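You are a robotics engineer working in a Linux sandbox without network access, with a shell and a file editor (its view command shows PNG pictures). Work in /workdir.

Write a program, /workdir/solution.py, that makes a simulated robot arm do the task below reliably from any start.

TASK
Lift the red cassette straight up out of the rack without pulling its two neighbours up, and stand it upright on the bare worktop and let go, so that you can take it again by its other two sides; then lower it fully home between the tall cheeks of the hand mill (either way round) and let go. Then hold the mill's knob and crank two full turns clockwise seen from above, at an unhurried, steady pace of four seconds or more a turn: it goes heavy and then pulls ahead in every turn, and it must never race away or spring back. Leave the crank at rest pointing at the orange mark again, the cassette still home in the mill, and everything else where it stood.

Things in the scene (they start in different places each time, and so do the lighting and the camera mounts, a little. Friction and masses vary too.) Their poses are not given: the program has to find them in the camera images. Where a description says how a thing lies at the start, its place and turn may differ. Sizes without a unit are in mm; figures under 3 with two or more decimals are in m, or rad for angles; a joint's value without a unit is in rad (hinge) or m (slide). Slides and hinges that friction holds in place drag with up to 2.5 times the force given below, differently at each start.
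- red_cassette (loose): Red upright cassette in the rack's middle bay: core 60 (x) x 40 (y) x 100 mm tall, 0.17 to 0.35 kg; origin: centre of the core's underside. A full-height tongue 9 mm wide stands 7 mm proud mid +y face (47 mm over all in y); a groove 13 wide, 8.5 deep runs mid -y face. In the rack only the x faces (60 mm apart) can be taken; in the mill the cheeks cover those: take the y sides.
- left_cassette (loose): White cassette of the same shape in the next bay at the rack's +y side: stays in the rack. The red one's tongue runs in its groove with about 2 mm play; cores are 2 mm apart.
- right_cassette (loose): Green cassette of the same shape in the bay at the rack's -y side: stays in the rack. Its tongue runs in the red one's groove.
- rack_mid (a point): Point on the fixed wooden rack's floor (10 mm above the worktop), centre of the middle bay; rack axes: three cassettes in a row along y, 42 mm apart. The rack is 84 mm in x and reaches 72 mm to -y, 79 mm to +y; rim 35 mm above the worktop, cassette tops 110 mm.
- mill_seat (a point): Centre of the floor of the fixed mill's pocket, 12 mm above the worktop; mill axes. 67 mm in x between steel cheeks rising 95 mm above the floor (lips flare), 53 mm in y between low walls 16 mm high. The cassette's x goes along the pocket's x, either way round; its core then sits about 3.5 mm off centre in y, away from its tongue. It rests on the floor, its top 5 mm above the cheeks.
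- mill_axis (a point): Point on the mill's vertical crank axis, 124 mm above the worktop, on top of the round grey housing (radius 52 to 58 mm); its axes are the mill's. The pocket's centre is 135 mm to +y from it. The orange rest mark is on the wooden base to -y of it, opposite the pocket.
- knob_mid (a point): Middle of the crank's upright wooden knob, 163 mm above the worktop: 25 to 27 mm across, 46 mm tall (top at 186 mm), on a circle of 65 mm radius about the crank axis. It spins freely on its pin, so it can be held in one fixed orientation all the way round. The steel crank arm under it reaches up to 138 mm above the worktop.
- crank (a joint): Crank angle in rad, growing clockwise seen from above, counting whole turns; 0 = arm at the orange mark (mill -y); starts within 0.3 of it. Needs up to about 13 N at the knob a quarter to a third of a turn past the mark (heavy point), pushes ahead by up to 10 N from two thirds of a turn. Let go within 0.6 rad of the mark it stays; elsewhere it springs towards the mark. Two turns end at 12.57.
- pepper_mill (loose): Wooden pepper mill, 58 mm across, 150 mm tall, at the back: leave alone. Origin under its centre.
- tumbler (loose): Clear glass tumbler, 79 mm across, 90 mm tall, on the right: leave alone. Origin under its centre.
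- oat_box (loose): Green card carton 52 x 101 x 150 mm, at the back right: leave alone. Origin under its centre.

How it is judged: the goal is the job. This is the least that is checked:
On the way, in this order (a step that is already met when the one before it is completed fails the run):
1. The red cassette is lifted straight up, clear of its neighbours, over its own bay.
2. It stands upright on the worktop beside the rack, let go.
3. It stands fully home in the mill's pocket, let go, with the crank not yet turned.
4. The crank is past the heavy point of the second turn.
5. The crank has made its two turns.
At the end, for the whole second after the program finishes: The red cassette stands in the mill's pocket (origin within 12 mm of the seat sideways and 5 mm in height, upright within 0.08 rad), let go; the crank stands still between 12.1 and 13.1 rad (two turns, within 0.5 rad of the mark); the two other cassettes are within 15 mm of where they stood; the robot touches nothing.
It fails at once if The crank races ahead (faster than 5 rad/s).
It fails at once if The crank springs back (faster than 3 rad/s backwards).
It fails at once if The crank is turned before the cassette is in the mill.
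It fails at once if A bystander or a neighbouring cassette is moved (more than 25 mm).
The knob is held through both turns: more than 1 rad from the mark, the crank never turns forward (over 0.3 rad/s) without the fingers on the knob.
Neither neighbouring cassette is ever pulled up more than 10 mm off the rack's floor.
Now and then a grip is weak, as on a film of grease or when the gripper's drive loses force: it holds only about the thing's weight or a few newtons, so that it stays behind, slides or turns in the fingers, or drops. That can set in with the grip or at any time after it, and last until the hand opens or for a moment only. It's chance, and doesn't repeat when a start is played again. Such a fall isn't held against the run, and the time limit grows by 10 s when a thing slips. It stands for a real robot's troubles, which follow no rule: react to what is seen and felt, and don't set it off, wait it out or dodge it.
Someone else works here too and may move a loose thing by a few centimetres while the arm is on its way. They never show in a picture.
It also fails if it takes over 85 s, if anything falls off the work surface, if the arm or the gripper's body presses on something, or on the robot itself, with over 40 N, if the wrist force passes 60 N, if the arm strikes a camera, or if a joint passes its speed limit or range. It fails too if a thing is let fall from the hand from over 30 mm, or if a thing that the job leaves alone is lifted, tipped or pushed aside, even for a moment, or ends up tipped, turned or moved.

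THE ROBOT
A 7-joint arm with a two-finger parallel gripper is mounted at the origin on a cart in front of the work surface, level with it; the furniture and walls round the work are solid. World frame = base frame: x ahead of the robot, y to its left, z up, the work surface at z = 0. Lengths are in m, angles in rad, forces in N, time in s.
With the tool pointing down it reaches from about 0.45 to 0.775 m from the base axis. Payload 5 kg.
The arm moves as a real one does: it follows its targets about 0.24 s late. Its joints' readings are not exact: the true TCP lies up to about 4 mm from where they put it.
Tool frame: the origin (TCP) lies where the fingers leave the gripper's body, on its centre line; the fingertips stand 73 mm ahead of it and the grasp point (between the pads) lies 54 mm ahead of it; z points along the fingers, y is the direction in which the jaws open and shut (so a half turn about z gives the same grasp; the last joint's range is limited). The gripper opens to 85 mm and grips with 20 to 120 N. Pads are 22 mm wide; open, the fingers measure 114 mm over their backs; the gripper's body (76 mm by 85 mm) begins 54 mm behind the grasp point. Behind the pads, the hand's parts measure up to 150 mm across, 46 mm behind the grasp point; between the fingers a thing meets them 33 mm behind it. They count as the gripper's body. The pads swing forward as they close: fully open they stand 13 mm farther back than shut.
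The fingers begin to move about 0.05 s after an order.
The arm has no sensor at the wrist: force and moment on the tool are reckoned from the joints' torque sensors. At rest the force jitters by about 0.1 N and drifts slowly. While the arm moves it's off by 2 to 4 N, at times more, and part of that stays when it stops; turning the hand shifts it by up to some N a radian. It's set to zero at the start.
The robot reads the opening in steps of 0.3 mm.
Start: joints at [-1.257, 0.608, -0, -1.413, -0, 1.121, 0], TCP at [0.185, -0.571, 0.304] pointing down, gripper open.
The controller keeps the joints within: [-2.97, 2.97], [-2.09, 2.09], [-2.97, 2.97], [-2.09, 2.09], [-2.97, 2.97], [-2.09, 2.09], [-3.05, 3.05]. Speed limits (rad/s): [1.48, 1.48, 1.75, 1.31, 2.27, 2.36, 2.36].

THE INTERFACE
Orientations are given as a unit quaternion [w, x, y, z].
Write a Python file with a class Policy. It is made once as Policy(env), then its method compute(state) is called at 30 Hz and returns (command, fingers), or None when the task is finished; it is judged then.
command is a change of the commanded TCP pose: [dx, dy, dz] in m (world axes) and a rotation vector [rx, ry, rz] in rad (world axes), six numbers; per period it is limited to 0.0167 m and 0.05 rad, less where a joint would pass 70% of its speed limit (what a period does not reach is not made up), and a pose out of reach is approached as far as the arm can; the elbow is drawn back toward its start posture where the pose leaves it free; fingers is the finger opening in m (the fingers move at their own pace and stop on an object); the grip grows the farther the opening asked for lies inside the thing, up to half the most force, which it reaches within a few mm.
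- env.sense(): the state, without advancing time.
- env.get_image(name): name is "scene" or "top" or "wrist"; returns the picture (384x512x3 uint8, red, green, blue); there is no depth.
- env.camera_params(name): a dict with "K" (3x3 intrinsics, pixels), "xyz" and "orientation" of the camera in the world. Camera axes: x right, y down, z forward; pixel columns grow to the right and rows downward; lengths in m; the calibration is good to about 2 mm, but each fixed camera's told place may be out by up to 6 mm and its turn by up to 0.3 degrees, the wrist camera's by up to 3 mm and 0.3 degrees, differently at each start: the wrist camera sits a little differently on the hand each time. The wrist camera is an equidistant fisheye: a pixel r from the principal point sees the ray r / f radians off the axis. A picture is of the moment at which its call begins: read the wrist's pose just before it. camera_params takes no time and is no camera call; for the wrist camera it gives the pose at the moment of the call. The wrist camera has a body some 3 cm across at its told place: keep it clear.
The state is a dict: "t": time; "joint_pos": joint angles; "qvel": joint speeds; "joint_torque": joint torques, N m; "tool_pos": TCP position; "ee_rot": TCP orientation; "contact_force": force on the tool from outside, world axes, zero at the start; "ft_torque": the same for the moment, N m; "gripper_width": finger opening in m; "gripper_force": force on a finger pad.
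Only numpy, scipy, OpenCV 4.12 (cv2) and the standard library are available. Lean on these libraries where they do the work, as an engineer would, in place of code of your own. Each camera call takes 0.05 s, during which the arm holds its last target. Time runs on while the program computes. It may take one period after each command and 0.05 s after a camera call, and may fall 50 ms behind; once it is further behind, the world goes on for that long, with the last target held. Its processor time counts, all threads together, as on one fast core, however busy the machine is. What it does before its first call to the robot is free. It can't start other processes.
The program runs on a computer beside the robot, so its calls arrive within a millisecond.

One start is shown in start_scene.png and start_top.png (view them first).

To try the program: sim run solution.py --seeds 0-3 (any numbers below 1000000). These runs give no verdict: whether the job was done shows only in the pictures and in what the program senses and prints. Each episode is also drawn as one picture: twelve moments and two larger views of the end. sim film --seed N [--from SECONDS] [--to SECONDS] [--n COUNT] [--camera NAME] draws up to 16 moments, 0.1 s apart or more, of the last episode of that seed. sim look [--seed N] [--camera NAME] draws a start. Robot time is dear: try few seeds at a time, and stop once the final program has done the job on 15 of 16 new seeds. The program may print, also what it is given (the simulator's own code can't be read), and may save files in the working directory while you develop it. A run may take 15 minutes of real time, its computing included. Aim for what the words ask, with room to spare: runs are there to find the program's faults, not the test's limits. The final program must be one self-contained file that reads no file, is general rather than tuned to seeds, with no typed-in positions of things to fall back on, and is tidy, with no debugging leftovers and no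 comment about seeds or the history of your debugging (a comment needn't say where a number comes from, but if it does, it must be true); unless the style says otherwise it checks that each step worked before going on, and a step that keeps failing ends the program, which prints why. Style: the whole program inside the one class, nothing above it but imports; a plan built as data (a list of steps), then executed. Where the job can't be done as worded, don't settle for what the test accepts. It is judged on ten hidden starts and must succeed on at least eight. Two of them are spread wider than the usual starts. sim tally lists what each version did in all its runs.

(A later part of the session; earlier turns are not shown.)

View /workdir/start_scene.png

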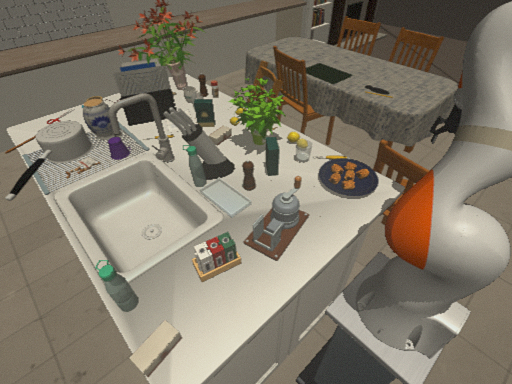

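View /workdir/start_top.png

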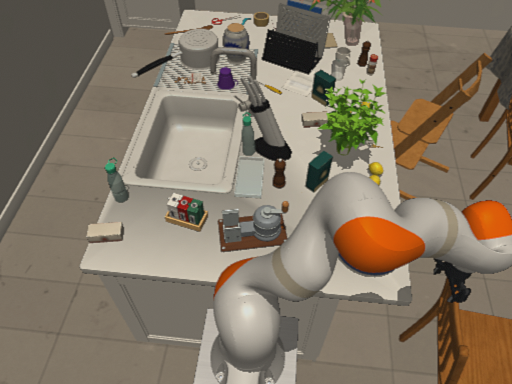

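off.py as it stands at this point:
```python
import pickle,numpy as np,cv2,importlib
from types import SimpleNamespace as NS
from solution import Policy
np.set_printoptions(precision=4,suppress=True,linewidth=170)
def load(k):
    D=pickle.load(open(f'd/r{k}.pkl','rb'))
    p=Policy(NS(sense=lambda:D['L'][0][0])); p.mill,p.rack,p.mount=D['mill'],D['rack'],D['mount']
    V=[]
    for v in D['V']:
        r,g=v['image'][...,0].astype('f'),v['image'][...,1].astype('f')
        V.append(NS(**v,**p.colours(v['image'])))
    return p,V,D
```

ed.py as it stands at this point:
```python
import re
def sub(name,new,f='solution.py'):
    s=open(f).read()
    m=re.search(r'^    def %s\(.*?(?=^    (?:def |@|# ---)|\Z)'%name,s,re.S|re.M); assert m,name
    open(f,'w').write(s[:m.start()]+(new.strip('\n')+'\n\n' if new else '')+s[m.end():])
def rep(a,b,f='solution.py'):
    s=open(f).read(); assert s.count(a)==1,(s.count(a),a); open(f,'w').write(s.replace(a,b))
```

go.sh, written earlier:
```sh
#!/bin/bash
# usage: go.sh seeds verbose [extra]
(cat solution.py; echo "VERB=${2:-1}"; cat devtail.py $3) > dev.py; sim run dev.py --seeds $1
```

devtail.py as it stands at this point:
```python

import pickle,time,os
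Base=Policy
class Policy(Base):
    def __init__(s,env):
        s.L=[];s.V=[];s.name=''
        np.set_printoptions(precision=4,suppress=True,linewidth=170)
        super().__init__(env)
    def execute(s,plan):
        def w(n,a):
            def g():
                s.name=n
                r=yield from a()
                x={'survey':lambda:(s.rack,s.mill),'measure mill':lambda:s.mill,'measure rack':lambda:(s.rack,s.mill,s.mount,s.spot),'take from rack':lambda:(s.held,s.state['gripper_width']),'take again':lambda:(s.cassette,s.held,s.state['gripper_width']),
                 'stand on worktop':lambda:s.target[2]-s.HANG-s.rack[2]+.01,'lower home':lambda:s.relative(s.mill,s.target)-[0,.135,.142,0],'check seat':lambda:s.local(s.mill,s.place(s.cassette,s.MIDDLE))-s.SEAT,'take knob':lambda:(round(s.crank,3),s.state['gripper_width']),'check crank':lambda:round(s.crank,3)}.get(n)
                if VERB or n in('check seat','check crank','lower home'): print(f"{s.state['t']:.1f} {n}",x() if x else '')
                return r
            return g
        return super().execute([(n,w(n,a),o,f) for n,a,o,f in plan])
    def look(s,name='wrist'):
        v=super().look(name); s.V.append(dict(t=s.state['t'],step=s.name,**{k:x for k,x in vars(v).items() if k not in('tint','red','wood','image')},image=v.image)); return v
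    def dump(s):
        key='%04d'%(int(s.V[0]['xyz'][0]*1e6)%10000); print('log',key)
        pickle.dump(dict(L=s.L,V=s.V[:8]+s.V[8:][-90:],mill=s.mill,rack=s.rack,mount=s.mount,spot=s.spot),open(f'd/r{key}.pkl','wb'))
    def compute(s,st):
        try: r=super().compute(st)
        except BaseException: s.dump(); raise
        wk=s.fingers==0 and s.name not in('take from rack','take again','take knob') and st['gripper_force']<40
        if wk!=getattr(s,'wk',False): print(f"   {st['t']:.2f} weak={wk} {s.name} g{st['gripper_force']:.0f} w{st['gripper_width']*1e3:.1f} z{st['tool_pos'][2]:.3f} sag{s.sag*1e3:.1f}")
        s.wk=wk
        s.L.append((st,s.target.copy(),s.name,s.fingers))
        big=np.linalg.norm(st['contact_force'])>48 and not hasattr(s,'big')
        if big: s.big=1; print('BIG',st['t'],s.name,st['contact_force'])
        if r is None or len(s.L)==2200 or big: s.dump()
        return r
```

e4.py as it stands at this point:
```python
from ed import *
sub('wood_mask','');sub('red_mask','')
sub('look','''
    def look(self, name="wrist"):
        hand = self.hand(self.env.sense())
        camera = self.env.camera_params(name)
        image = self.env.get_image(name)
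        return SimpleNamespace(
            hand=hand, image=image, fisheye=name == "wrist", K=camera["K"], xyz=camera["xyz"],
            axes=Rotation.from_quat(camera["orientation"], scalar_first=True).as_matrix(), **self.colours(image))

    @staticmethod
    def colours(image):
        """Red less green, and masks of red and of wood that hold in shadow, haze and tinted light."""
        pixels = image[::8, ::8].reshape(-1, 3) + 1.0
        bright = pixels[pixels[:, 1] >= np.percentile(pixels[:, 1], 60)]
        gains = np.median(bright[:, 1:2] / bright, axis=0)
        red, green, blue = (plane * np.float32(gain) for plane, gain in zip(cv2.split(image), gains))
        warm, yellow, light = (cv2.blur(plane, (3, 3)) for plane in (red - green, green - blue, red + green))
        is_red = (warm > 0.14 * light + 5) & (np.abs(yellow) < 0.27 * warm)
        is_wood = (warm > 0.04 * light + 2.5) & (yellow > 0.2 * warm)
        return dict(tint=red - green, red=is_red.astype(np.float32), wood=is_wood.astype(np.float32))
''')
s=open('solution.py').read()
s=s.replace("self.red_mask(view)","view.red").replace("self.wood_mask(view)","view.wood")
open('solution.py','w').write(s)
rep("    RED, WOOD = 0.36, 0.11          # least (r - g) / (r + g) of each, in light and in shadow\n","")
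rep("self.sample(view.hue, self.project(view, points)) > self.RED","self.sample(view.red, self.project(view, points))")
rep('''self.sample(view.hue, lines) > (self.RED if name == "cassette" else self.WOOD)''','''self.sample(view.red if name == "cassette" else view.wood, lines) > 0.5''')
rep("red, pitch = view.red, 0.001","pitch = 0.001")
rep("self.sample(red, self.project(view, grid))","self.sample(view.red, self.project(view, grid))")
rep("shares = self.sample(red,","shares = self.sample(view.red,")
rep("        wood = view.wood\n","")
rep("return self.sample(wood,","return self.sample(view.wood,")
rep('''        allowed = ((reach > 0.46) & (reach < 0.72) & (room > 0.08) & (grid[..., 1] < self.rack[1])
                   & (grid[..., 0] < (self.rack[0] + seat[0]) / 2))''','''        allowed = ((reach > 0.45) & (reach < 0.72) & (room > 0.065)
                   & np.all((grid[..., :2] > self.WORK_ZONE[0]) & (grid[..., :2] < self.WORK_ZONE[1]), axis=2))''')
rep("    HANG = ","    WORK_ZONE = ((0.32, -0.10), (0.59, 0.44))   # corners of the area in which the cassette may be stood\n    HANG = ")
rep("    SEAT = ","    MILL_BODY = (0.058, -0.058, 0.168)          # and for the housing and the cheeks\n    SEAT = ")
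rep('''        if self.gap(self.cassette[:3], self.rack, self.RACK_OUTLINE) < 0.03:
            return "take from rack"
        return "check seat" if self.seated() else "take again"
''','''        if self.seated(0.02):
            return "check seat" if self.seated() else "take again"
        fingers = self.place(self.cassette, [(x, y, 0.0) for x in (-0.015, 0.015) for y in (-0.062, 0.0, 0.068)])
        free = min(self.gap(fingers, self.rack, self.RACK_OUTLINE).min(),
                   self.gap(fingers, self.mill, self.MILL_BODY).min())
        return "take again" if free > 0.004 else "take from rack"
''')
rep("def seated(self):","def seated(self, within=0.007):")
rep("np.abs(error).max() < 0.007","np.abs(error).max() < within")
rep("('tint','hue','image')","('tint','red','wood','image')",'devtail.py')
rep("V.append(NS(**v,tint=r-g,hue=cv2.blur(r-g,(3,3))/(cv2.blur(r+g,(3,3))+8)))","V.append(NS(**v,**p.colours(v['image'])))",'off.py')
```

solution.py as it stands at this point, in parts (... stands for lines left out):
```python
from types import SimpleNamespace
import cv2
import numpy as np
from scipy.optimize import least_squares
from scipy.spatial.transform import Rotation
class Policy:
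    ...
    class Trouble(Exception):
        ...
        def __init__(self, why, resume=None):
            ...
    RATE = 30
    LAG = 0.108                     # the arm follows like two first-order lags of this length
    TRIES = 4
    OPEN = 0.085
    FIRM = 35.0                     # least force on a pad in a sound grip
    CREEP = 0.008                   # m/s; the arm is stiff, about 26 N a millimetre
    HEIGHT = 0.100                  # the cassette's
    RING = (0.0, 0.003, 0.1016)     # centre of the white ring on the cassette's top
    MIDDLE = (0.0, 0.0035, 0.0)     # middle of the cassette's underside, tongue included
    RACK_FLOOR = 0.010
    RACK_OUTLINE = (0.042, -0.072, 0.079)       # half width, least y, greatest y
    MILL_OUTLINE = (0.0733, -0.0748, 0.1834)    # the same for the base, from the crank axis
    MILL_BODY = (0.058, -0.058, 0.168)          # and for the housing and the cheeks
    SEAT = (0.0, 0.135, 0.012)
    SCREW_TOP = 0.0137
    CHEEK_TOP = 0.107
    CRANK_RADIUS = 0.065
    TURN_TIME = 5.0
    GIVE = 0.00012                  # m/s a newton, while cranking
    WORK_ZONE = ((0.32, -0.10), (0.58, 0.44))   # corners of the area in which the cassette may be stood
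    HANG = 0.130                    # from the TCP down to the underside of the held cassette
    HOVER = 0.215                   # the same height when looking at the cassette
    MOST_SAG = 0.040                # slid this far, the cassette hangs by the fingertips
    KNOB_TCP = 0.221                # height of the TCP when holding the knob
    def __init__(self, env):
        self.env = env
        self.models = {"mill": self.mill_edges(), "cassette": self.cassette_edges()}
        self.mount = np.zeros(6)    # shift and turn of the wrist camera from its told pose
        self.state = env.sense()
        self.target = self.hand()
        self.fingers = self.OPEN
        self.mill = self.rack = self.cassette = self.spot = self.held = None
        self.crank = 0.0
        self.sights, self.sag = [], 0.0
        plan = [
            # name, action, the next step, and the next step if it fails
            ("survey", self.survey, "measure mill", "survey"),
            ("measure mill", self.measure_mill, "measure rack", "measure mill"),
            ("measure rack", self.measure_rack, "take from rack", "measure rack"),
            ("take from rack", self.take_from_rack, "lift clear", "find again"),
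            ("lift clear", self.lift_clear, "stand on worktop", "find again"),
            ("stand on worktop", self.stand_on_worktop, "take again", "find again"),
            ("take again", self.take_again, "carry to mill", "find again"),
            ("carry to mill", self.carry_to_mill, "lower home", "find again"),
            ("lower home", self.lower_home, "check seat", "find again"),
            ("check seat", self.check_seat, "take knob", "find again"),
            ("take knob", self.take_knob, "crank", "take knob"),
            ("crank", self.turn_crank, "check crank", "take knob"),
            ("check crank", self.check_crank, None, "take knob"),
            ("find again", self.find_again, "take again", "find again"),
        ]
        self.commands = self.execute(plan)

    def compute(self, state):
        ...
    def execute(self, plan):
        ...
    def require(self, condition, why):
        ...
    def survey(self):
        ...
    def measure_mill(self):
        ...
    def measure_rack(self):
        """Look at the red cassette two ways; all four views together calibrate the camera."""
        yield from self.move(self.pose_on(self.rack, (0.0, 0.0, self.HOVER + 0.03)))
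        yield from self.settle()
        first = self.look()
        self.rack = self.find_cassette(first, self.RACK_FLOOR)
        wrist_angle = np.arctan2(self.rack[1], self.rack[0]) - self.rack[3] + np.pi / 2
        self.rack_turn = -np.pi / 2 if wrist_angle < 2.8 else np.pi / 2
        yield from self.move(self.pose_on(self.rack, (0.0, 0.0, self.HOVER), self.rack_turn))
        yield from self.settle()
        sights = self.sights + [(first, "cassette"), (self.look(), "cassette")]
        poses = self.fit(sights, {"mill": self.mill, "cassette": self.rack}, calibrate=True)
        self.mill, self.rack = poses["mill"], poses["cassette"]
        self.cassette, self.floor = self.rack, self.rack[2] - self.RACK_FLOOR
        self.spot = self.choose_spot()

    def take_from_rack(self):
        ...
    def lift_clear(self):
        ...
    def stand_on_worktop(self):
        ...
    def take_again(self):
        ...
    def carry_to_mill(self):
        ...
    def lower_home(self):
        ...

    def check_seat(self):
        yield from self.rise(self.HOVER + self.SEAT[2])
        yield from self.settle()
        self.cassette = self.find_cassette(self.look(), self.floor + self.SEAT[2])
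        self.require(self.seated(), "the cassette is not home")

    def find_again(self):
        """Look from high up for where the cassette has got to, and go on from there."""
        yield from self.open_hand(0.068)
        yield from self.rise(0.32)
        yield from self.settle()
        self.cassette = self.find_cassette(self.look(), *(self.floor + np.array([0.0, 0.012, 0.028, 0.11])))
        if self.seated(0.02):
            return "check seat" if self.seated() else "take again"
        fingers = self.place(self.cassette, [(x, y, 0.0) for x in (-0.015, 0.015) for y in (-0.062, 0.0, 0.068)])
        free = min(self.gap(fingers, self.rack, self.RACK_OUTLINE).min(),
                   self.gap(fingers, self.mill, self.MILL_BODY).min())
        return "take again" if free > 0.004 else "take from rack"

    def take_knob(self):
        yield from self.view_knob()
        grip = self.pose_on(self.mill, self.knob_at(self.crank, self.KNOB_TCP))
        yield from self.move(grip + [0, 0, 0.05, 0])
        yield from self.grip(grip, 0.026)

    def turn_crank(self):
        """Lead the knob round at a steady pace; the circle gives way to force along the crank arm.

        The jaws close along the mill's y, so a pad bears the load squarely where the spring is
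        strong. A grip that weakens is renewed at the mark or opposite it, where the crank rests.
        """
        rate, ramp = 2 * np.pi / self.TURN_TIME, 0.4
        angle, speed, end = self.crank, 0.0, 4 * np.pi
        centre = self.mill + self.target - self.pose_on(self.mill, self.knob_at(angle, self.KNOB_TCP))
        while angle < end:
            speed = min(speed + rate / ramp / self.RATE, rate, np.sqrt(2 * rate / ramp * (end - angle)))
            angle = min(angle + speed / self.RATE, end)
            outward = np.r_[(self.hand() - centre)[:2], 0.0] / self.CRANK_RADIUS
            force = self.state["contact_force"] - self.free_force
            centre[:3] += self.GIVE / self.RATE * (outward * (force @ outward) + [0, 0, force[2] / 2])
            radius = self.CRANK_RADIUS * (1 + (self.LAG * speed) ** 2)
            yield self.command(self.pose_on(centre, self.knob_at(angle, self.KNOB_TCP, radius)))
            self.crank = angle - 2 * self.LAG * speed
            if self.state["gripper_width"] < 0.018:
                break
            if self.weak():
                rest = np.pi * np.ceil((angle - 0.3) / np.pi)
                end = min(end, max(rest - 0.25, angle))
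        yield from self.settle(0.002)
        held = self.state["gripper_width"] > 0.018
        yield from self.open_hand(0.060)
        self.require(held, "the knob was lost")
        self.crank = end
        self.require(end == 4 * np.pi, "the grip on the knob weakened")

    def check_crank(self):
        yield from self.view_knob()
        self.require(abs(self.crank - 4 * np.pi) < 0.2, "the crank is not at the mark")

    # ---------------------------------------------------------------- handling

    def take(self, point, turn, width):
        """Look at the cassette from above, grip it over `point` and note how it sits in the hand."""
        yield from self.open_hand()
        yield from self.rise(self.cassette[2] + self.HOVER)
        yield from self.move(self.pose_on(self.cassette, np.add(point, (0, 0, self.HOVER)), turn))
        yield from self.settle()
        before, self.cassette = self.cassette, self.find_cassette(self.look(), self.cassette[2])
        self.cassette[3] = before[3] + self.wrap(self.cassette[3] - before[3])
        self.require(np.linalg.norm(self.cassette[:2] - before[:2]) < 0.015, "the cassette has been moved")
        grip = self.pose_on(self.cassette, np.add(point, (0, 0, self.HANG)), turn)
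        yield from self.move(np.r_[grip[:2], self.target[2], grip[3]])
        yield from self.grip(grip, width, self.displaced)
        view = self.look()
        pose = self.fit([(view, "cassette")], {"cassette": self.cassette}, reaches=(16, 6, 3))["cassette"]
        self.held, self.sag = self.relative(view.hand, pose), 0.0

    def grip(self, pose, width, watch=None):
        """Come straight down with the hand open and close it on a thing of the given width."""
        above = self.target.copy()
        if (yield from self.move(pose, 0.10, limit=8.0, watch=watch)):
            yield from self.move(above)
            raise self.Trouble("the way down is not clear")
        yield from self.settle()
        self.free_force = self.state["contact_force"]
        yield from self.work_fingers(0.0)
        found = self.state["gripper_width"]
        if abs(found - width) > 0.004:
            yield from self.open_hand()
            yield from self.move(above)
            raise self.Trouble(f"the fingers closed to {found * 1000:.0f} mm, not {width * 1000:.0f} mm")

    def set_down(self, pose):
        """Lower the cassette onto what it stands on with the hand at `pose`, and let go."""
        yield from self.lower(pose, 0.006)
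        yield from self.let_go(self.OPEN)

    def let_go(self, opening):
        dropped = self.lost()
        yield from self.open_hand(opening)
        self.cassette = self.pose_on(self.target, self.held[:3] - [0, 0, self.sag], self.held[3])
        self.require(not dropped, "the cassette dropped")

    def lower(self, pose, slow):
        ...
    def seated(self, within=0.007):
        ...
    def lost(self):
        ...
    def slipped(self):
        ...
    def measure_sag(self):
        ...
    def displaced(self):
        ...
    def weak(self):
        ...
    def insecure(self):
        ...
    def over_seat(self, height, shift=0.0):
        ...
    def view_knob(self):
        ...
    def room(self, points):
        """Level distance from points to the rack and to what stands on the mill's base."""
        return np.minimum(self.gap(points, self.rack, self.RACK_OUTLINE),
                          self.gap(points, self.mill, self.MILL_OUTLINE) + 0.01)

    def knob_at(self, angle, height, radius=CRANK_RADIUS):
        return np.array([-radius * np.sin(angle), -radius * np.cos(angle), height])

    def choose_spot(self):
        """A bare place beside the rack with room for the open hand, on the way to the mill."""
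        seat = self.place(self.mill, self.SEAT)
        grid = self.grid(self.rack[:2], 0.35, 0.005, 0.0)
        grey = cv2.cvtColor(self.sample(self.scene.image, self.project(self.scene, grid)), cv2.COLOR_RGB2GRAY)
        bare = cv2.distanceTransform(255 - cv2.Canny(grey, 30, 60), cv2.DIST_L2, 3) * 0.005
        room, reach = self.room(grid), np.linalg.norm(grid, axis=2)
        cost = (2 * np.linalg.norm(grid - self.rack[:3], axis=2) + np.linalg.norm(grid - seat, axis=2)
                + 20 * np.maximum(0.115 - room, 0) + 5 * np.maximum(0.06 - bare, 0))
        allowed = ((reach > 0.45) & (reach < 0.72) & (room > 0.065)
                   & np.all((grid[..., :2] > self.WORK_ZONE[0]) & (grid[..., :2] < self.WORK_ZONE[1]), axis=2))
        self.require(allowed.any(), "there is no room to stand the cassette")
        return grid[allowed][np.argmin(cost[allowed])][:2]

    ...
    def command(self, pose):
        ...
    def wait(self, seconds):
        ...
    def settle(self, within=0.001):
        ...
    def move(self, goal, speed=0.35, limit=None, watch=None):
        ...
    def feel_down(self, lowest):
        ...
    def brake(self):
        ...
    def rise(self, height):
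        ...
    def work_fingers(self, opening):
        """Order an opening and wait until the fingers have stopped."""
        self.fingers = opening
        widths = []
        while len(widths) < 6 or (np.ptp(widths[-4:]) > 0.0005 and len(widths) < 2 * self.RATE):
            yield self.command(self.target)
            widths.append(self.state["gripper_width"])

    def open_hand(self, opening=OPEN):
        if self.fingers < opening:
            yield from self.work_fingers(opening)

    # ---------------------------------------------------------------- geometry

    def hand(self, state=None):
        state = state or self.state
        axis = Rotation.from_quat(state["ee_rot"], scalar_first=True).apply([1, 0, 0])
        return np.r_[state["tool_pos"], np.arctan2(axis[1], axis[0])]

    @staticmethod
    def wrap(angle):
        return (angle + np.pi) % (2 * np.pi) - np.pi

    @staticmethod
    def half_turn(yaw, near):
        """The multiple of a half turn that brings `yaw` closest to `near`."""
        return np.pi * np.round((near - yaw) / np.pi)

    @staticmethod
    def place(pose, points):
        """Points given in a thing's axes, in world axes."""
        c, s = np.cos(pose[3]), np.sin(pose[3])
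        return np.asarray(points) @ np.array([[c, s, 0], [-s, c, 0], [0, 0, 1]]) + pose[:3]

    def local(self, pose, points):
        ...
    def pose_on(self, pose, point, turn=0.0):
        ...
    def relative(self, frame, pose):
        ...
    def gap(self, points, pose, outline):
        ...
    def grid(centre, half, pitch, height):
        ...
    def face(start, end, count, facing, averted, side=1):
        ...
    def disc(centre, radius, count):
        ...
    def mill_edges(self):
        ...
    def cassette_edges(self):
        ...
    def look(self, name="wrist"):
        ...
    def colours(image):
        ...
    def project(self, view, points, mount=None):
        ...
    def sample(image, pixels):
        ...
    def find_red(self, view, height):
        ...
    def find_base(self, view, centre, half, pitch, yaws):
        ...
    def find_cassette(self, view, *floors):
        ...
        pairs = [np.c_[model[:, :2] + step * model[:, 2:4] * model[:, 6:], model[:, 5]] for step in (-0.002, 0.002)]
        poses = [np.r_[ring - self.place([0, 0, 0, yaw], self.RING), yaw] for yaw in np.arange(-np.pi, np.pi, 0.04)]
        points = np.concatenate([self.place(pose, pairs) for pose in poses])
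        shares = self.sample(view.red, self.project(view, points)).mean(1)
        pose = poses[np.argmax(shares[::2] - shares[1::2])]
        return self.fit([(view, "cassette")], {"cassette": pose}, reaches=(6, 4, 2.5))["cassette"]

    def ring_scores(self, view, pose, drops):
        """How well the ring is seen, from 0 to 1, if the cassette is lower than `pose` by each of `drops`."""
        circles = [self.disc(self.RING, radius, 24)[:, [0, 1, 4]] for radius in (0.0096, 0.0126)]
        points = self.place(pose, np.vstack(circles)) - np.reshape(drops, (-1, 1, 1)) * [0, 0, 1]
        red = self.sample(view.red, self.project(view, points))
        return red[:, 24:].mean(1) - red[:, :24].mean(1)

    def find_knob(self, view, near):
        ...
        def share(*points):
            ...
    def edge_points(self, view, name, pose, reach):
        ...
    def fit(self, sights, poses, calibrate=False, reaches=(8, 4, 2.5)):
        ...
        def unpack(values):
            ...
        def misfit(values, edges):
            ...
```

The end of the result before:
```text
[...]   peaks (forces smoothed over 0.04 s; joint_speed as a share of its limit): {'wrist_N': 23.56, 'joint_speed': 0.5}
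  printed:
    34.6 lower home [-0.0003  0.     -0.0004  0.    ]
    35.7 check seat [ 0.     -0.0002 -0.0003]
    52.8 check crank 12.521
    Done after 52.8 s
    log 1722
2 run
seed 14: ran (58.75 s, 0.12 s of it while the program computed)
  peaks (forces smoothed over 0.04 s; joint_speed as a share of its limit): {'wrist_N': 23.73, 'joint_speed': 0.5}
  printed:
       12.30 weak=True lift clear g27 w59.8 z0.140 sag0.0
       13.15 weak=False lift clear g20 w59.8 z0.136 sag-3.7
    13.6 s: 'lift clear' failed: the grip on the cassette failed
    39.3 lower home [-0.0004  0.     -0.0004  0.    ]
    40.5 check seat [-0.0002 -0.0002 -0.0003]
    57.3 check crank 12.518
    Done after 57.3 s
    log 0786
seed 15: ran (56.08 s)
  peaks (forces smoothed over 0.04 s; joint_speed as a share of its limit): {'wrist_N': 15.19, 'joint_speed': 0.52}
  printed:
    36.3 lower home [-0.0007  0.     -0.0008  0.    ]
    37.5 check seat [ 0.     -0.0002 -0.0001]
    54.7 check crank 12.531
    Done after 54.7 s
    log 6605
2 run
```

```bash
cd /workdir; cat > inj.py <<'E'
P2=Policy
class Policy(P2):
    t0=None;done=set();shifted=False
    def take_again(s):
        if SC.get('shift') and not s.shifted: s.shifted=True; s.cassette=s.cassette+[.03,-.025,0,.3]
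        return (yield from super().take_again())
    def compute(s,st):
        st=dict(st)
        for a in SC.get('knob',()):
            if s.name=='crank' and s.crank>a and a not in s.done: s.done.add(a); s.fake=True
        if s.fingers>0: s.fake=False
        if getattr(s,'fake',False): st['gripper_force']=12.
        r=super().compute(st)
        if r and 'drop' in SC:
            n,cond=SC['drop']
            if s.t0 is None and s.name==n and cond(s,st['tool_pos']): s.t0=st['t']; s.w=st['gripper_width']; print('DROP',st['t'],st['tool_pos'])
            if s.t0 and st['t']<s.t0+.35: r=(r[0],s.w+.003)
        return r
E
run(){ (echo "SC=$2"; cat inj.py) > x3.py; ./go.sh $1 0 x3.py | grep -v "^1 run"; }
run 20 "dict(drop=('stand on worktop',lambda s,p:np.linalg.norm(p[:2]-s.rack[:2])>.11),knob=(1.8,11.0))"
run 21 "dict(drop=('stand on worktop',lambda s,p:np.linalg.norm(p[:2]-s.rack[:2])>.025))"
run 22 "dict(shift=1,drop=('carry to mill',lambda s,p:np.linalg.norm(p[:2]-s.spot)>.05))"
```

```text
seed 20: ran (19.7 s)
  peaks (forces smoothed over 0.04 s; joint_speed as a share of its limit): {'wrist_N': 9.7, 'joint_speed': 0.48}
  printed:
    DROP 15.5833 [0.4816 0.2942 0.2553]
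       15.65 weak=True stand on worktop g0 w60.7 z0.255 sag0.0
       16.35 weak=False stand on worktop g0 w11.7 z0.255 sag40.0
    17.2 s: 'stand on worktop' failed: the cassette dropped
    18.2 s: 'find again' failed: the cassette is not seen standing upright
    18.2 s: 'find again' failed: the cassette is not seen standing upright
    18.2 s: 'find again' failed: the cassette is not seen standing upright
    18.2 s: 'find again' failed: the cassette is not seen standing upright
    Giving up: 'find again' has failed 4 times
    log 4503
seed 20 drawn, picture: /workdir/pics/film_26_20.png
seed 21: ran (20.02 s)
  peaks (forces smoothed over 0.04 s; joint_speed as a share of its limit): {'wrist_N': 11.74, 'joint_speed': 0.5}
  printed:
    DROP 15.5833 [0.4283 0.3058 0.255 ]
       15.65 weak=True stand on worktop g0 w60.7 z0.255 sag0.0
       16.67 weak=False stand on worktop g0 w0.0 z0.255 sag40.0
    17.5 s: 'stand on worktop' failed: the cassette dropped
    18.5 s: 'find again' failed: the cassette is not seen standing upright
    18.5 s: 'find again' failed: the cassette is not seen standing upright
    18.5 s: 'find again' failed: the cassette is not seen standing upright
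    18.5 s: 'find again' failed: the cassette is not seen standing upright
    Giving up: 'find again' has failed 4 times
    log 1765
seed 21 drawn, picture: /workdir/pics/film_27_21.png
seed 22: ran (35.09 s, 0.06 s of it while the program computed)
  peaks (forces smoothed over 0.04 s; joint_speed as a share of its limit): {'wrist_N': 19.17, 'joint_speed': 0.58}
  printed:
    23.1 s: 'take again' failed: the cassette has been moved
    DROP 30.9833 [0.4793 0.1905 0.2486]
       31.05 weak=True carry to mill g0 w47.5 z0.249 sag0.0
       31.68 weak=False carry to mill g0 w8.4 z0.249 sag40.0
    32.5 s: 'carry to mill' failed: the cassette dropped
    33.5 s: 'find again' failed: the cassette is not seen standing upright
    33.5 s: 'find again' failed: the cassette is not seen standing upright
    33.5 s: 'find again' failed: the cassette is not seen standing upright
    33.5 s: 'find again' failed: the cassette is not seen standing upright
    Giving up: 'find again' has failed 4 times
    log 5778
seed 22 drawn, picture: /workdir/pics/film_28_22.png
```

```bash
cd /workdir; python3 -c "
from off import *
o=[]
for k,s in(('4503','26_20'),('1765','27_21'),('5778','28_22')):
    p,V,D=load(k);f=cv2.imread(f'pics/film_{s}.png')
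    o.append(np.hstack([V[-1].image[...,::-1],cv2.resize(f[675:,600:],(512,384)),cv2.resize(f[450:675,900:][60:200,40:227],(512,384))]))
cv2.imwrite('m.png',np.vstack(o))"
```

View /workdir/m.png

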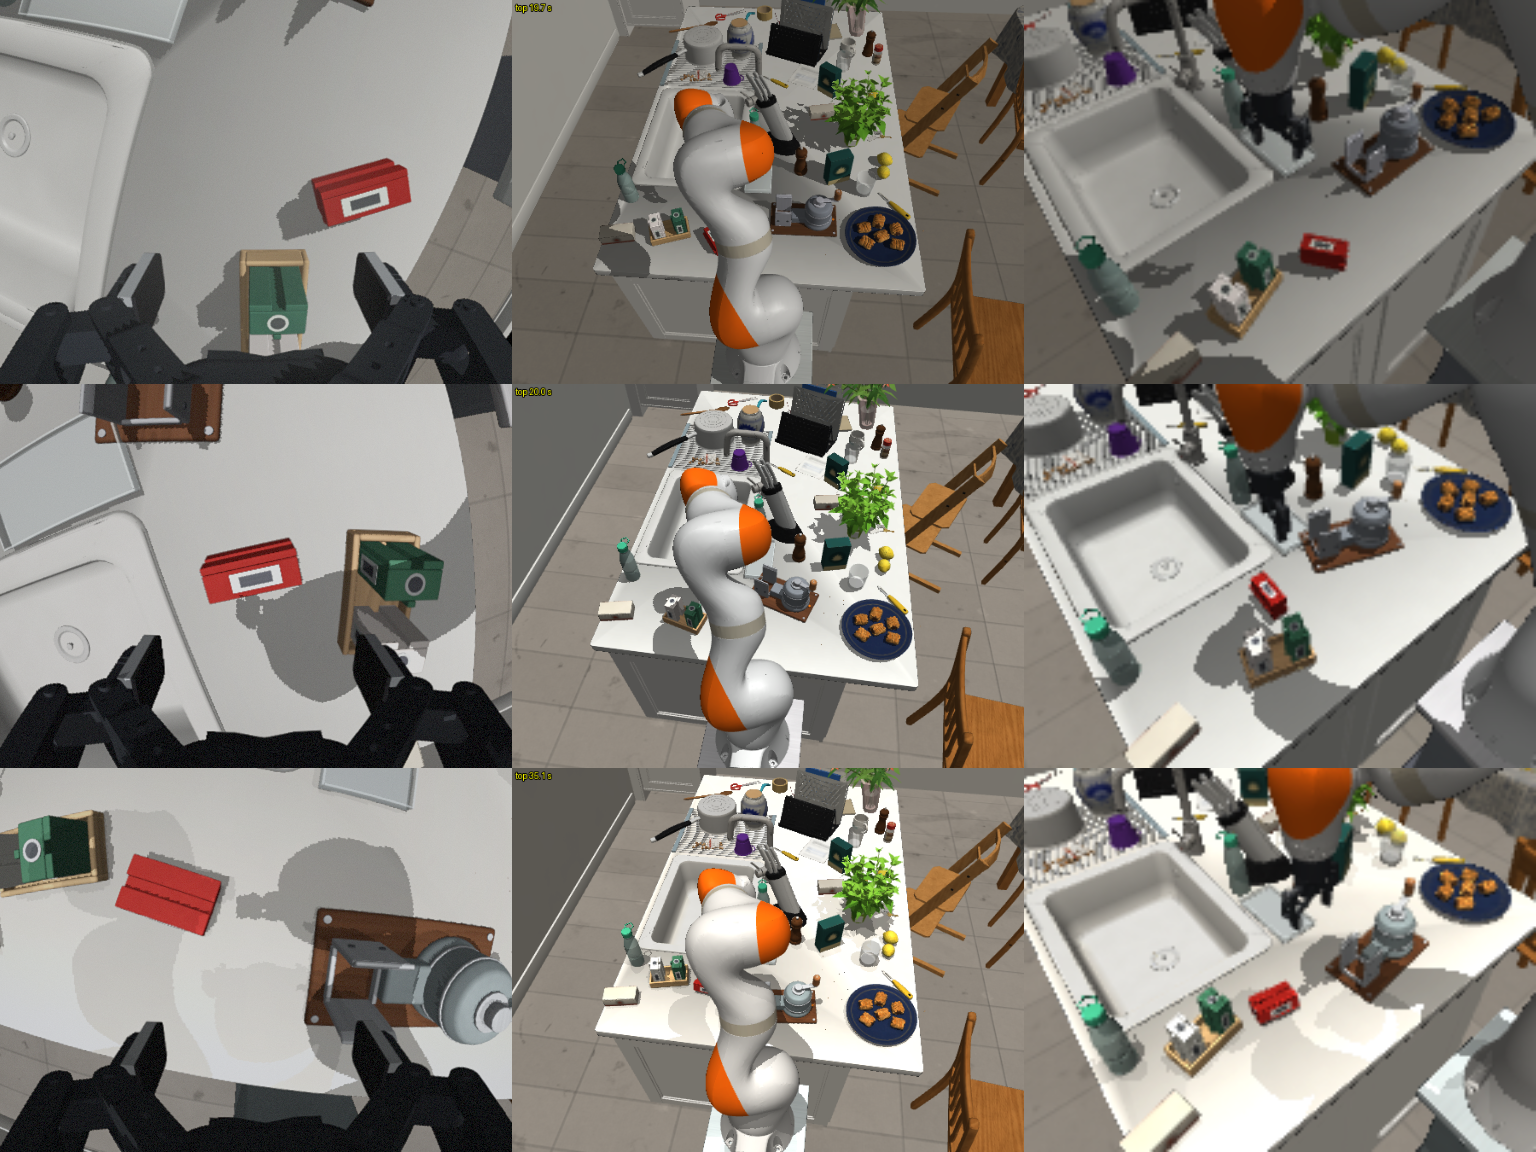

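```bash
cd /workdir; cp solution.py v1.py; cat > e6.py <<'E'
from ed import *
sub('find_again','''
    def find_again(self):
        """Look from high up for where the cassette has got to, and choose the step to go on with."""
        yield from self.open_hand(0.068)
        yield from self.rise(0.30)
        try:
            rough = self.find_red(self.look(), 0.06)
        except self.Trouble:
            rough = self.find_red(self.look("scene"), 0.06)
        yaw = np.clip(self.target[3], *(self.bearing(rough) + np.array([-1.8, 1.8])))
        yield from self.move(self.pose_on(np.r_[rough, 0.0, yaw], (-0.06, 0.0, max(self.target[2], 0.30))))
        yield from self.settle(0.004)
        view = self.look()
        try:
            self.cassette = self.find_cassette(view, *(self.floor + np.array([0.0, 0.012, 0.028, 0.11])))
        except self.Trouble:
            self.cassette, self.side = self.find_lying(view)
            return "lay out"
        if self.seated(0.02):
            return "check seat" if self.seated() else "take again"
        return "take again" if self.fits_hand(0.015, 0.066) else "take from rack"

    def lay_out(self):
        """Lay a fallen cassette where there is room to lean the hand over its top end."""
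        self.require(self.fits_hand(0.035, 0.066), "the fallen cassette lies too near the rack or the mill")
        width, height = self.side
        yield from self.open_hand()
        yield from self.move(self.pose_on(self.cassette, (0.13, 0.0, 0.28)))
        yield from self.settle(0.004)
        view = self.look()
        disc = self.disc((0.0, height - 0.003, self.HEIGHT / 2), 0.006, 16)[:, [4, 0, 1]]
        if self.sample(view.red, self.project(view, self.place(self.cassette, [disc]))).mean() < 0.65:
            self.cassette[3] += np.pi       # that end bears the ring; the camera belongs over the other
        bearing = self.bearing(self.cassette)
        yaw = bearing + np.clip(self.wrap(self.cassette[3] - bearing), -2.85, 2.85)
        grip = np.r_[self.cassette[:2], self.floor + height + self.REACH, yaw]
        goal = np.insert(self.choose_lay_place(grip), 2, grip[2])
        yield from self.move(np.r_[grip[:2], self.HOVER, yaw])
        yield from self.grip(grip, width)
        lift = [0, 0, 0.015 if self.room(np.linspace(grip, goal, 20)[:, :3]).min() > 0.075 else 0.125, 0]
        yield from self.pick_up(lift)
        yield from self.move(goal + lift, 0.2)
        yield from self.put_down(goal, 0.004)
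        self.cassette = np.r_[goal[:2], self.floor, goal[3]]

    def stand_up(self):
        """Take the top end with the hand leaning 45 degrees; half a turn of the hand then stands it up."""
        width, height = self.side
        start, inset = self.cassette, 0.013
        outward = -np.array([np.cos(start[3]), np.sin(start[3]), 0.0])
        lean = np.pi / 4 * np.cross([0, 0, 1], outward)
        back = np.r_[outward[:2], 1.0, 0.0] / np.sqrt(2)
        grip = self.pose_on(start, (inset - self.HEIGHT / 2, 0.0, height)) + self.REACH * back
        stand = grip + [0, 0, self.HEIGHT - inset - height, -np.pi * np.sign(start[3] - self.bearing(start))]
        lift = np.array([0, 0, stand[2] - grip[2] + 0.035, 0])
        yield from self.rise(self.target[2] + 0.03)
        yield from self.move(grip + 0.055 * back + [0, 0, 0.02, 0], lean=lean)
        try:
            yield from self.grip(grip, width)
            yield from self.pick_up(lift)
            yield from self.move(np.r_[self.target[:3], stand[3]])
            yield from self.put_down(stand, 0.008)
        except self.Trouble:
            yield from self.straighten(back, start)
            raise
        self.cassette = np.r_[self.place(start, (inset - self.HEIGHT / 2, 0.0, 0.0)), stand[3]]
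        yield from self.straighten(back, self.cassette)
        self.cassette = self.find_cassette(self.look(), self.floor)
''')
rep('''    def let_go(''','''    def pick_up(self, lift):
        """Lift the fallen cassette by `lift`; put it back if the grip is weak."""
        start = self.target.copy()
        if (yield from self.move(start + lift, 0.2, watch=self.weak)):
            yield from self.put_down(start, 0.01)
            raise self.Trouble("the grip on the cassette failed")

    def put_down(self, pose, slow):
        """Lower the fallen cassette, creeping from `slow` above `pose` until it rests, and let go."""
        yield from self.move(np.r_[pose[:2], min(pose[2] + slow, self.target[2]), pose[3]], 0.15, limit=8.0)
        yield from self.settle(0.002)
        yield from self.feel_down(pose[2] - slow)
        yield from self.open_hand()

    def straighten(self, back, over):
        """Draw the leaning hand back and bring it upright over the place `over`."""
        yield from self.move(self.target + 0.05 * back + [0, 0, 0.02, 0])
        yield from self.move(np.r_[over[:2], self.floor + self.HOVER + 0.02, self.target[3]], lean=np.zeros(3))
        yield from self.settle(0.004)

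    def let_go(''')
rep('''    def choose_spot(''','''    def fits_hand(self, x, y):
        """Whether a rectangle of these half sizes about the cassette is clear of the rack and the mill."""
        points = self.place(self.cassette, [(i * x, j * y, 0.0) for i in (-1, 1) for j in (-1, 0, 1)])
        return min(self.gap(points, self.rack, self.RACK_OUTLINE).min(),
                   self.gap(points, self.mill, self.MILL_BODY).min()) > 0.002

    def in_work_zone(self, points):
        return np.all((points[..., :2] > self.WORK_ZONE[0]) & (points[..., :2] < self.WORK_ZONE[1]), axis=-1)

    def choose_lay_place(self, grip):
        """Place and hand yaw (x, y, yaw) near `grip` for a lying cassette, its top end away from the robot."""
        points = self.grid(grip[:2], 0.4, 0.01, 0.0).reshape(-1, 3)
        points = points[self.in_work_zone(points) & (np.linalg.norm(points, axis=1) > 0.45)]
        best = np.inf, None
        for skew in (-0.8, -0.4, 0.4, 0.8):
            heading = np.arctan2(points[:, 1], points[:, 0]) + skew
            outward = np.c_[np.cos(heading), np.sin(heading), np.zeros(len(points))]
            spare = np.min([self.room(points + along * outward) - need
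                            for along, need in ((-0.03, 0.08), (0.04, 0.095), (0.12, 0.075), (0.2, 0.06))], axis=0)
            wrist = points + 0.24 * outward
            yaw = heading - np.pi * np.sign(skew)
            cost = np.linalg.norm(points[:, :2] - grip[:2], axis=1) + 0.1 * np.abs(yaw - grip[3])
            cost[(spare < 0) | (np.linalg.norm(wrist, axis=1) > 0.76) | (wrist[:, 1] > self.WORK_ZONE[1][1])
                 | (self.local(self.mill, wrist)[:, 1] < self.MILL_OUTLINE[2])] = np.inf
            if cost.min() < best[0]:
                best = cost.min(), np.c_[points[:, :2], yaw][np.argmin(cost)]
        self.require(best[1] is not None, "there is no room to stand the fallen cassette up")
        return best[1]

    def choose_spot(''')
rep('''((reach > 0.45) & (reach < 0.72) & (room > 0.065)
                   & np.all((grid[..., :2] > self.WORK_ZONE[0]) & (grid[..., :2] < self.WORK_ZONE[1]), axis=2))''','''(reach > 0.45) & (reach < 0.72) & (room > 0.065) & self.in_work_zone(grid)''')
rep('''    def ring_scores(''','''    def find_lying(self, view):
        """Pose (x along its length) of a cassette on its side, and the width and height to grip it at."""
        pitch = 0.001
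        grid = self.grid(self.find_red(view, self.floor + 0.05), 0.09, pitch, self.floor + 0.05)
        red = (self.sample(view.red, self.project(view, grid)) > 0.5).astype(np.uint8)
        outline = max(cv2.findContours(red, cv2.RETR_EXTERNAL, cv2.CHAIN_APPROX_NONE)[0], key=cv2.contourArea)
        corners = grid[0, 0, :2] + pitch * cv2.boxPoints(cv2.minAreaRect(outline))[:, ::-1]
        across, along = sorted(np.diff(corners[:3], axis=0), key=np.linalg.norm)
        self.require(0.088 < np.linalg.norm(along) < 0.115 and 0.04 < np.linalg.norm(across) < 0.072,
                     "the cassette is seen neither upright nor flat on its side")
        centre, yaw = corners.mean(0), np.arctan2(along[1], along[0])
        pose = np.r_[centre, self.floor, yaw + self.half_turn(yaw, self.bearing(centre))]
        label_up = cv2.contourArea(outline) - red.sum() > 400
        return pose, (0.047, 0.033) if label_up else (0.060, 0.027)

    def ring_scores(''')
rep('''            ("find again", self.find_again, "take again", "find again"),
''','''            # only after a failure
            ("find again", self.find_again, "take again", "find again"),
            ("lay out", self.lay_out, "stand up", "find again"),
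            ("stand up", self.stand_up, "take again", "find again"),
''')
sub('command','''
    def command(self, pose, lean=None):
        """The command that takes the target to `pose`, with the hand tilted by the rotation vector `lean`."""
        lean = self.lean if lean is None else lean
        turn = Rotation.from_rotvec([lean, (0.0, 0.0, pose[3] - self.target[3]), -self.lean])
        step = np.r_[pose[:3] - self.target[:3], (turn[0] * turn[1] * turn[2]).as_rotvec()]
        self.target, self.lean = np.array(pose), lean
        return step, self.fingers
''')
sub('move','''
    def move(self, goal, speed=0.35, limit=None, watch=None, lean=None):
        """Move in a straight line. Returns True if stopped by a force over `limit` or by `watch`."""
        start, way = self.target.copy(), goal - self.target
        first_lean, tilt = self.lean, np.zeros(3) if lean is None else lean - self.lean
        distance, swing = np.linalg.norm(way[:3]), self.bearing(goal) - self.bearing(start)
        amounts_and_rates = ((distance, speed), (way[2], 0.2), (swing, 0.8), (way[3], 1.4),
                             (way[3] - swing, 1.4), (np.linalg.norm(tilt), 0.7))
        duration = max(2 * np.sqrt(distance), *(1.5 * abs(amount) / rate for amount, rate in amounts_and_rates))
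        periods = int(np.ceil(duration * self.RATE))
        rest = self.state["contact_force"][2]
        for period in range(1, periods + 1):
            share = (period / periods) ** 2 * (3 - 2 * period / periods)
            yield self.command(start + way * share, first_lean + tilt * share)
            pressed = limit and self.state["contact_force"][2] - rest > limit
            if pressed or (watch and period % 4 == 0 and watch()):
                yield from self.brake()
                return True
        return False
''')
rep('''        axis = Rotation.from_quat(state["ee_rot"], scalar_first=True).apply([1, 0, 0])
''','''        upright = Rotation.from_rotvec(-self.lean) * Rotation.from_quat(state["ee_rot"], scalar_first=True)
        axis = upright.apply([1, 0, 0])
''')
rep('''    @staticmethod
    def wrap(''','''    @staticmethod
    def bearing(point):
        return np.arctan2(point[1], point[0])

    @staticmethod
    def wrap(''')
rep("np.arctan2(axis[1], axis[0])","self.bearing(axis)")
rep("np.arctan2(self.rack[1], self.rack[0])","self.bearing(self.rack)")
rep("np.arctan2(along[1], along[0])","self.bearing(along)")
rep("        self.target = self.hand()\n","        self.lean = np.zeros(3)\n        self.target = self.hand()\n")
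rep("    HANG = ","    REACH = 0.054                   # from the TCP to the point between the pads\n    HANG = ")
rep("'stand on worktop':","'find again':lambda:(s.cassette,getattr(s,'side',0)),'lay out':lambda:(s.cassette,s.state['joint_pos']),'stand up':lambda:s.cassette,'stand on worktop':",'devtail.py')
rep("('check seat','check crank','lower home')","('check seat','check crank','find again','lay out','stand up')",'devtail.py')
E
python3 e6.py; python3 -c "
from off import *
for k in('4503','1765','5778'):
    p,V,D=load(k);p.floor=p.rack[2]-.01
    try:
        p.cassette,s=p.find_lying(V[-1]);print(p.cassette,s,p.fits_hand(.035,.066),p.choose_lay_place(p.cassette))
    except Exception as e: print(repr(e))
rng=np.random.default_rng(0);n=0
for i in range(200):
    p.rack=np.array([rng.uniform(.38,.58),rng.uniform(.23,.47),.01,rng.uniform(-.4,.4)]);p.mill=np.array([rng.uniform(.46,.65),rng.uniform(-.2,-.06),0,rng.uniform(-.4,.4)])
    try: p.choose_lay_place(np.array([.5,.17,0,1]))
    except Exception: n+=1
print(n)
"
```

```text
[ 0.3941  0.2107 -0.0006  0.6232] (0.047, 0.033) True [0.4041 0.2107 2.8222]
[ 0.5467  0.2479 -0.0009 -0.0555] (0.047, 0.033) True [ 0.5267  0.2079 -1.9657]
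[ 0.4998  0.268  -0.0027  1.4056] (0.06, 0.027) True [0.4998 0.268  2.8337]
22
```

```bash
cd /workdir; sed -i 's/for skew in (-0.8, -0.4, 0.4, 0.8)/for skew in (-1.2, -0.8, -0.4, 0.4, 0.8, 1.2)/' solution.py; rm d/r*
cat > inj.sh <<'E'
(echo "SC=$2"; cat inj.py) > x3.py; ./go.sh $1 0 x3.py | grep -v "^1 run"
E
bash inj.sh 20 "dict(drop=('stand on worktop',lambda s,p:np.linalg.norm(p[:2]-s.rack[:2])>.11))"
bash inj.sh 23 "dict(knob=(1.8,11.0))"
```

```text
seed 20: ran (74.36 s, 0.09 s of it while the program computed)
  peaks (forces smoothed over 0.04 s; joint_speed as a share of its limit): {'wrist_N': 26.64, 'joint_speed': 0.57}
  printed:
    DROP 15.5833 [0.4816 0.2942 0.2553]
       15.65 weak=True stand on worktop g0 w60.7 z0.255 sag0.0
       16.42 weak=False stand on worktop g0 w1.8 z0.256 sag40.0
    17.2 s: 'stand on worktop' failed: the cassette dropped
    18.8 find again (array([ 0.3948,  0.2132, -0.0006,  0.6931]), (0.047, 0.033))
       24.38 weak=True lay out g0 w84.9 z0.087 sag40.0
       24.72 weak=False lay out g47 w46.3 z0.086 sag40.0
    BIG 24.7167 lay out [ -3.5994 -14.2688  56.2474]
    log 4503
    28.7 lay out (array([ 0.4048,  0.2132, -0.0006,  2.4263]), array([ 0.2513,  0.7551,  0.2891, -1.9516, -0.425 ,  0.4938, -1.5826]))
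       32.22 weak=True stand up g0 w84.9 z0.071 sag40.0
       32.55 weak=False stand up g47 w46.0 z0.071 sag40.0
    41.2 stand up [ 0.4286  0.1868 -0.0009 -0.727 ]
    55.7 check seat [ 0.0004 -0.0002  0.0001]
    72.9 check crank 12.52
    Done after 72.9 s
    log 4503
seed 20 drawn, picture: /workdir/pics/film_29_20.png
seed 23: ran (71.55 s, 0.13 s of it while the program computed)
  peaks (forces smoothed over 0.04 s; joint_speed as a share of its limit): {'wrist_N': 28.16, 'joint_speed': 0.51}
  printed:
       25.25 weak=True carry to mill g25 w46.6 z0.137 sag0.0
       25.32 weak=False carry to mill g65 w46.0 z0.140 sag0.0
    27.4 s: 'carry to mill' failed: the grip on the cassette failed
    BIG 31.0333 take again [-8.5579  1.5052 48.2921]
    log 1287
    43.6 check seat [ 0.0002 -0.0001  0.0001]
       49.86 weak=True crank g12 w24.5 z0.223 sag0.3
       50.89 weak=False crank g12 w24.5 z0.223 sag0.3
    51.3 s: 'crank' failed: the grip on the knob weakened
       62.01 weak=True crank g12 w24.5 z0.223 sag0.3
       63.24 weak=False crank g12 w24.5 z0.223 sag0.3
    63.7 s: 'crank' failed: the grip on the knob weakened
    70.1 check crank 12.522
    Done after 70.1 s
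    log 1287
seed 23 drawn, picture: /workdir/pics/film_30_23.png
```

```bash
cd /workdir; cat > e7.py <<'E'
from ed import *
rep('''        yield from self.work_fingers(0.0)
''','''        yield from self.close_hand(width)
''')
rep('''    def open_hand(''','''    def close_hand(self, width):
        """Close quickly to just over `width`, then gently, as the pads swing forward and press down."""
        self.fingers = width + 0.004
        for _ in range(self.RATE):
            if self.state["gripper_width"] < width + 0.009:
                break
            yield self.command(self.target)
        for self.fingers in np.linspace(width + 0.003, width - 0.005, 8):
            yield self.command(self.target)
        yield from self.work_fingers(0.0)

    def open_hand(''')
rep("'take knob') and st","'take knob','lay out','stand up') and st",'devtail.py')
E
python3 e7.py; sim film --seed 20 --from 23 --to 41.5 --n 16 --camera scene
bash inj.sh 22 "dict(drop=('carry to mill',lambda s,p:np.linalg.norm(p[:2]-s.spot)>.05))"
bash inj.sh 21 "dict(drop=('stand on worktop',lambda s,p:np.linalg.norm(p[:2]-s.rack[:2])>.025))"
bash inj.sh 24 "dict(drop=('lower home',lambda s,p:p[2]<.22))"
```

View /workdir/pics/part_3_20.png

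```text
picture: /workdir/pics/part_3_20.png
seed 22: ran (80.98 s, 0.21 s of it while the program computed)
  peaks (forces smoothed over 0.04 s; joint_speed as a share of its limit): {'wrist_N': 33.82, 'joint_speed': 0.58}
  printed:
    DROP 28.6167 [0.4793 0.1906 0.2487]
       28.68 weak=True carry to mill g0 w47.5 z0.249 sag0.0
       29.33 weak=False carry to mill g0 w5.7 z0.248 sag40.0
    30.2 s: 'carry to mill' failed: the cassette dropped
    31.6 find again (array([ 0.488 ,  0.2718, -0.0027,  1.3461]), (0.06, 0.027))
    41.2 s: 'lay out' failed: the fingers closed to 65 mm, not 60 mm
    43.0 find again (array([ 0.487 ,  0.2724, -0.0027,  1.344 ]), (0.06, 0.027))
    54.0 s: 'lay out' failed: the fingers closed to 65 mm, not 60 mm
    55.8 find again (array([ 0.4855,  0.2728, -0.0027,  1.3473]), (0.06, 0.027))
    66.8 s: 'lay out' failed: the fingers closed to 65 mm, not 60 mm
    68.5 find again (array([ 0.4839,  0.2731, -0.0027,  1.344 ]), (0.06, 0.027))
    log 5778
    79.6 s: 'lay out' failed: the fingers closed to 65 mm, not 60 mm
    Giving up: 'lay out' has failed 4 times
    log 5778
seed 22 drawn, picture: /workdir/pics/film_31_22.png
seed 21: ran (76.26 s, 0.09 s of it while the program computed)
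  peaks (forces smoothed over 0.04 s; joint_speed as a share of its limit): {'wrist_N': 16.14, 'joint_speed': 0.56}
  printed:
    DROP 15.8833 [0.4283 0.3058 0.255 ]
       15.95 weak=True stand on worktop g0 w60.7 z0.255 sag0.0
       16.97 weak=False stand on worktop g0 w0.0 z0.255 sag40.0
    17.8 s: 'stand on worktop' failed: the cassette dropped
    19.3 find again (array([ 0.5495,  0.2557, -0.0009, -0.0831]), (0.047, 0.033))
    30.4 lay out (array([ 0.5495,  0.2557, -0.0009,  2.3771]), array([ 0.4574,  0.9335, -0.0333, -1.4721,  0.0399,  0.7366, -1.9691]))
    43.3 stand up [ 0.5765  0.2336 -0.0016  2.3626]
    57.5 check seat [ 0.0001 -0.0001 -0.0002]
    74.8 check crank 12.526
    Done after 74.8 s
    log 1765
seed 21 drawn, picture: /workdir/pics/film_32_21.png
seed 24: ran (52.69 s, 0.09 s of it while the program computed)
  peaks (forces smoothed over 0.04 s; joint_speed as a share of its limit): {'wrist_N': 29.35, 'joint_speed': 0.5}
  printed:
       15.28 weak=True stand on worktop g38 w59.8 z0.252 sag0.0
       15.35 weak=False stand on worktop g72 w59.2 z0.252 sag0.0
    DROP 30.9833 [ 0.5192 -0.0461  0.2179]
       31.05 weak=True lower home g0 w47.5 z0.213 sag0.3
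       31.70 weak=False lower home g0 w5.7 z0.196 sag40.0
    32.4 s: 'lower home' failed: the cassette dropped
    34.1 find again (array([ 0.5187, -0.0478,  0.0109,  0.0712]), 0)
    34.3 check seat [-0.0013  0.0019  0.0007]
    51.2 check crank 12.523
    Done after 51.2 s
    log 4487
seed 24 drawn, picture: /workdir/pics/film_33_24.png
```

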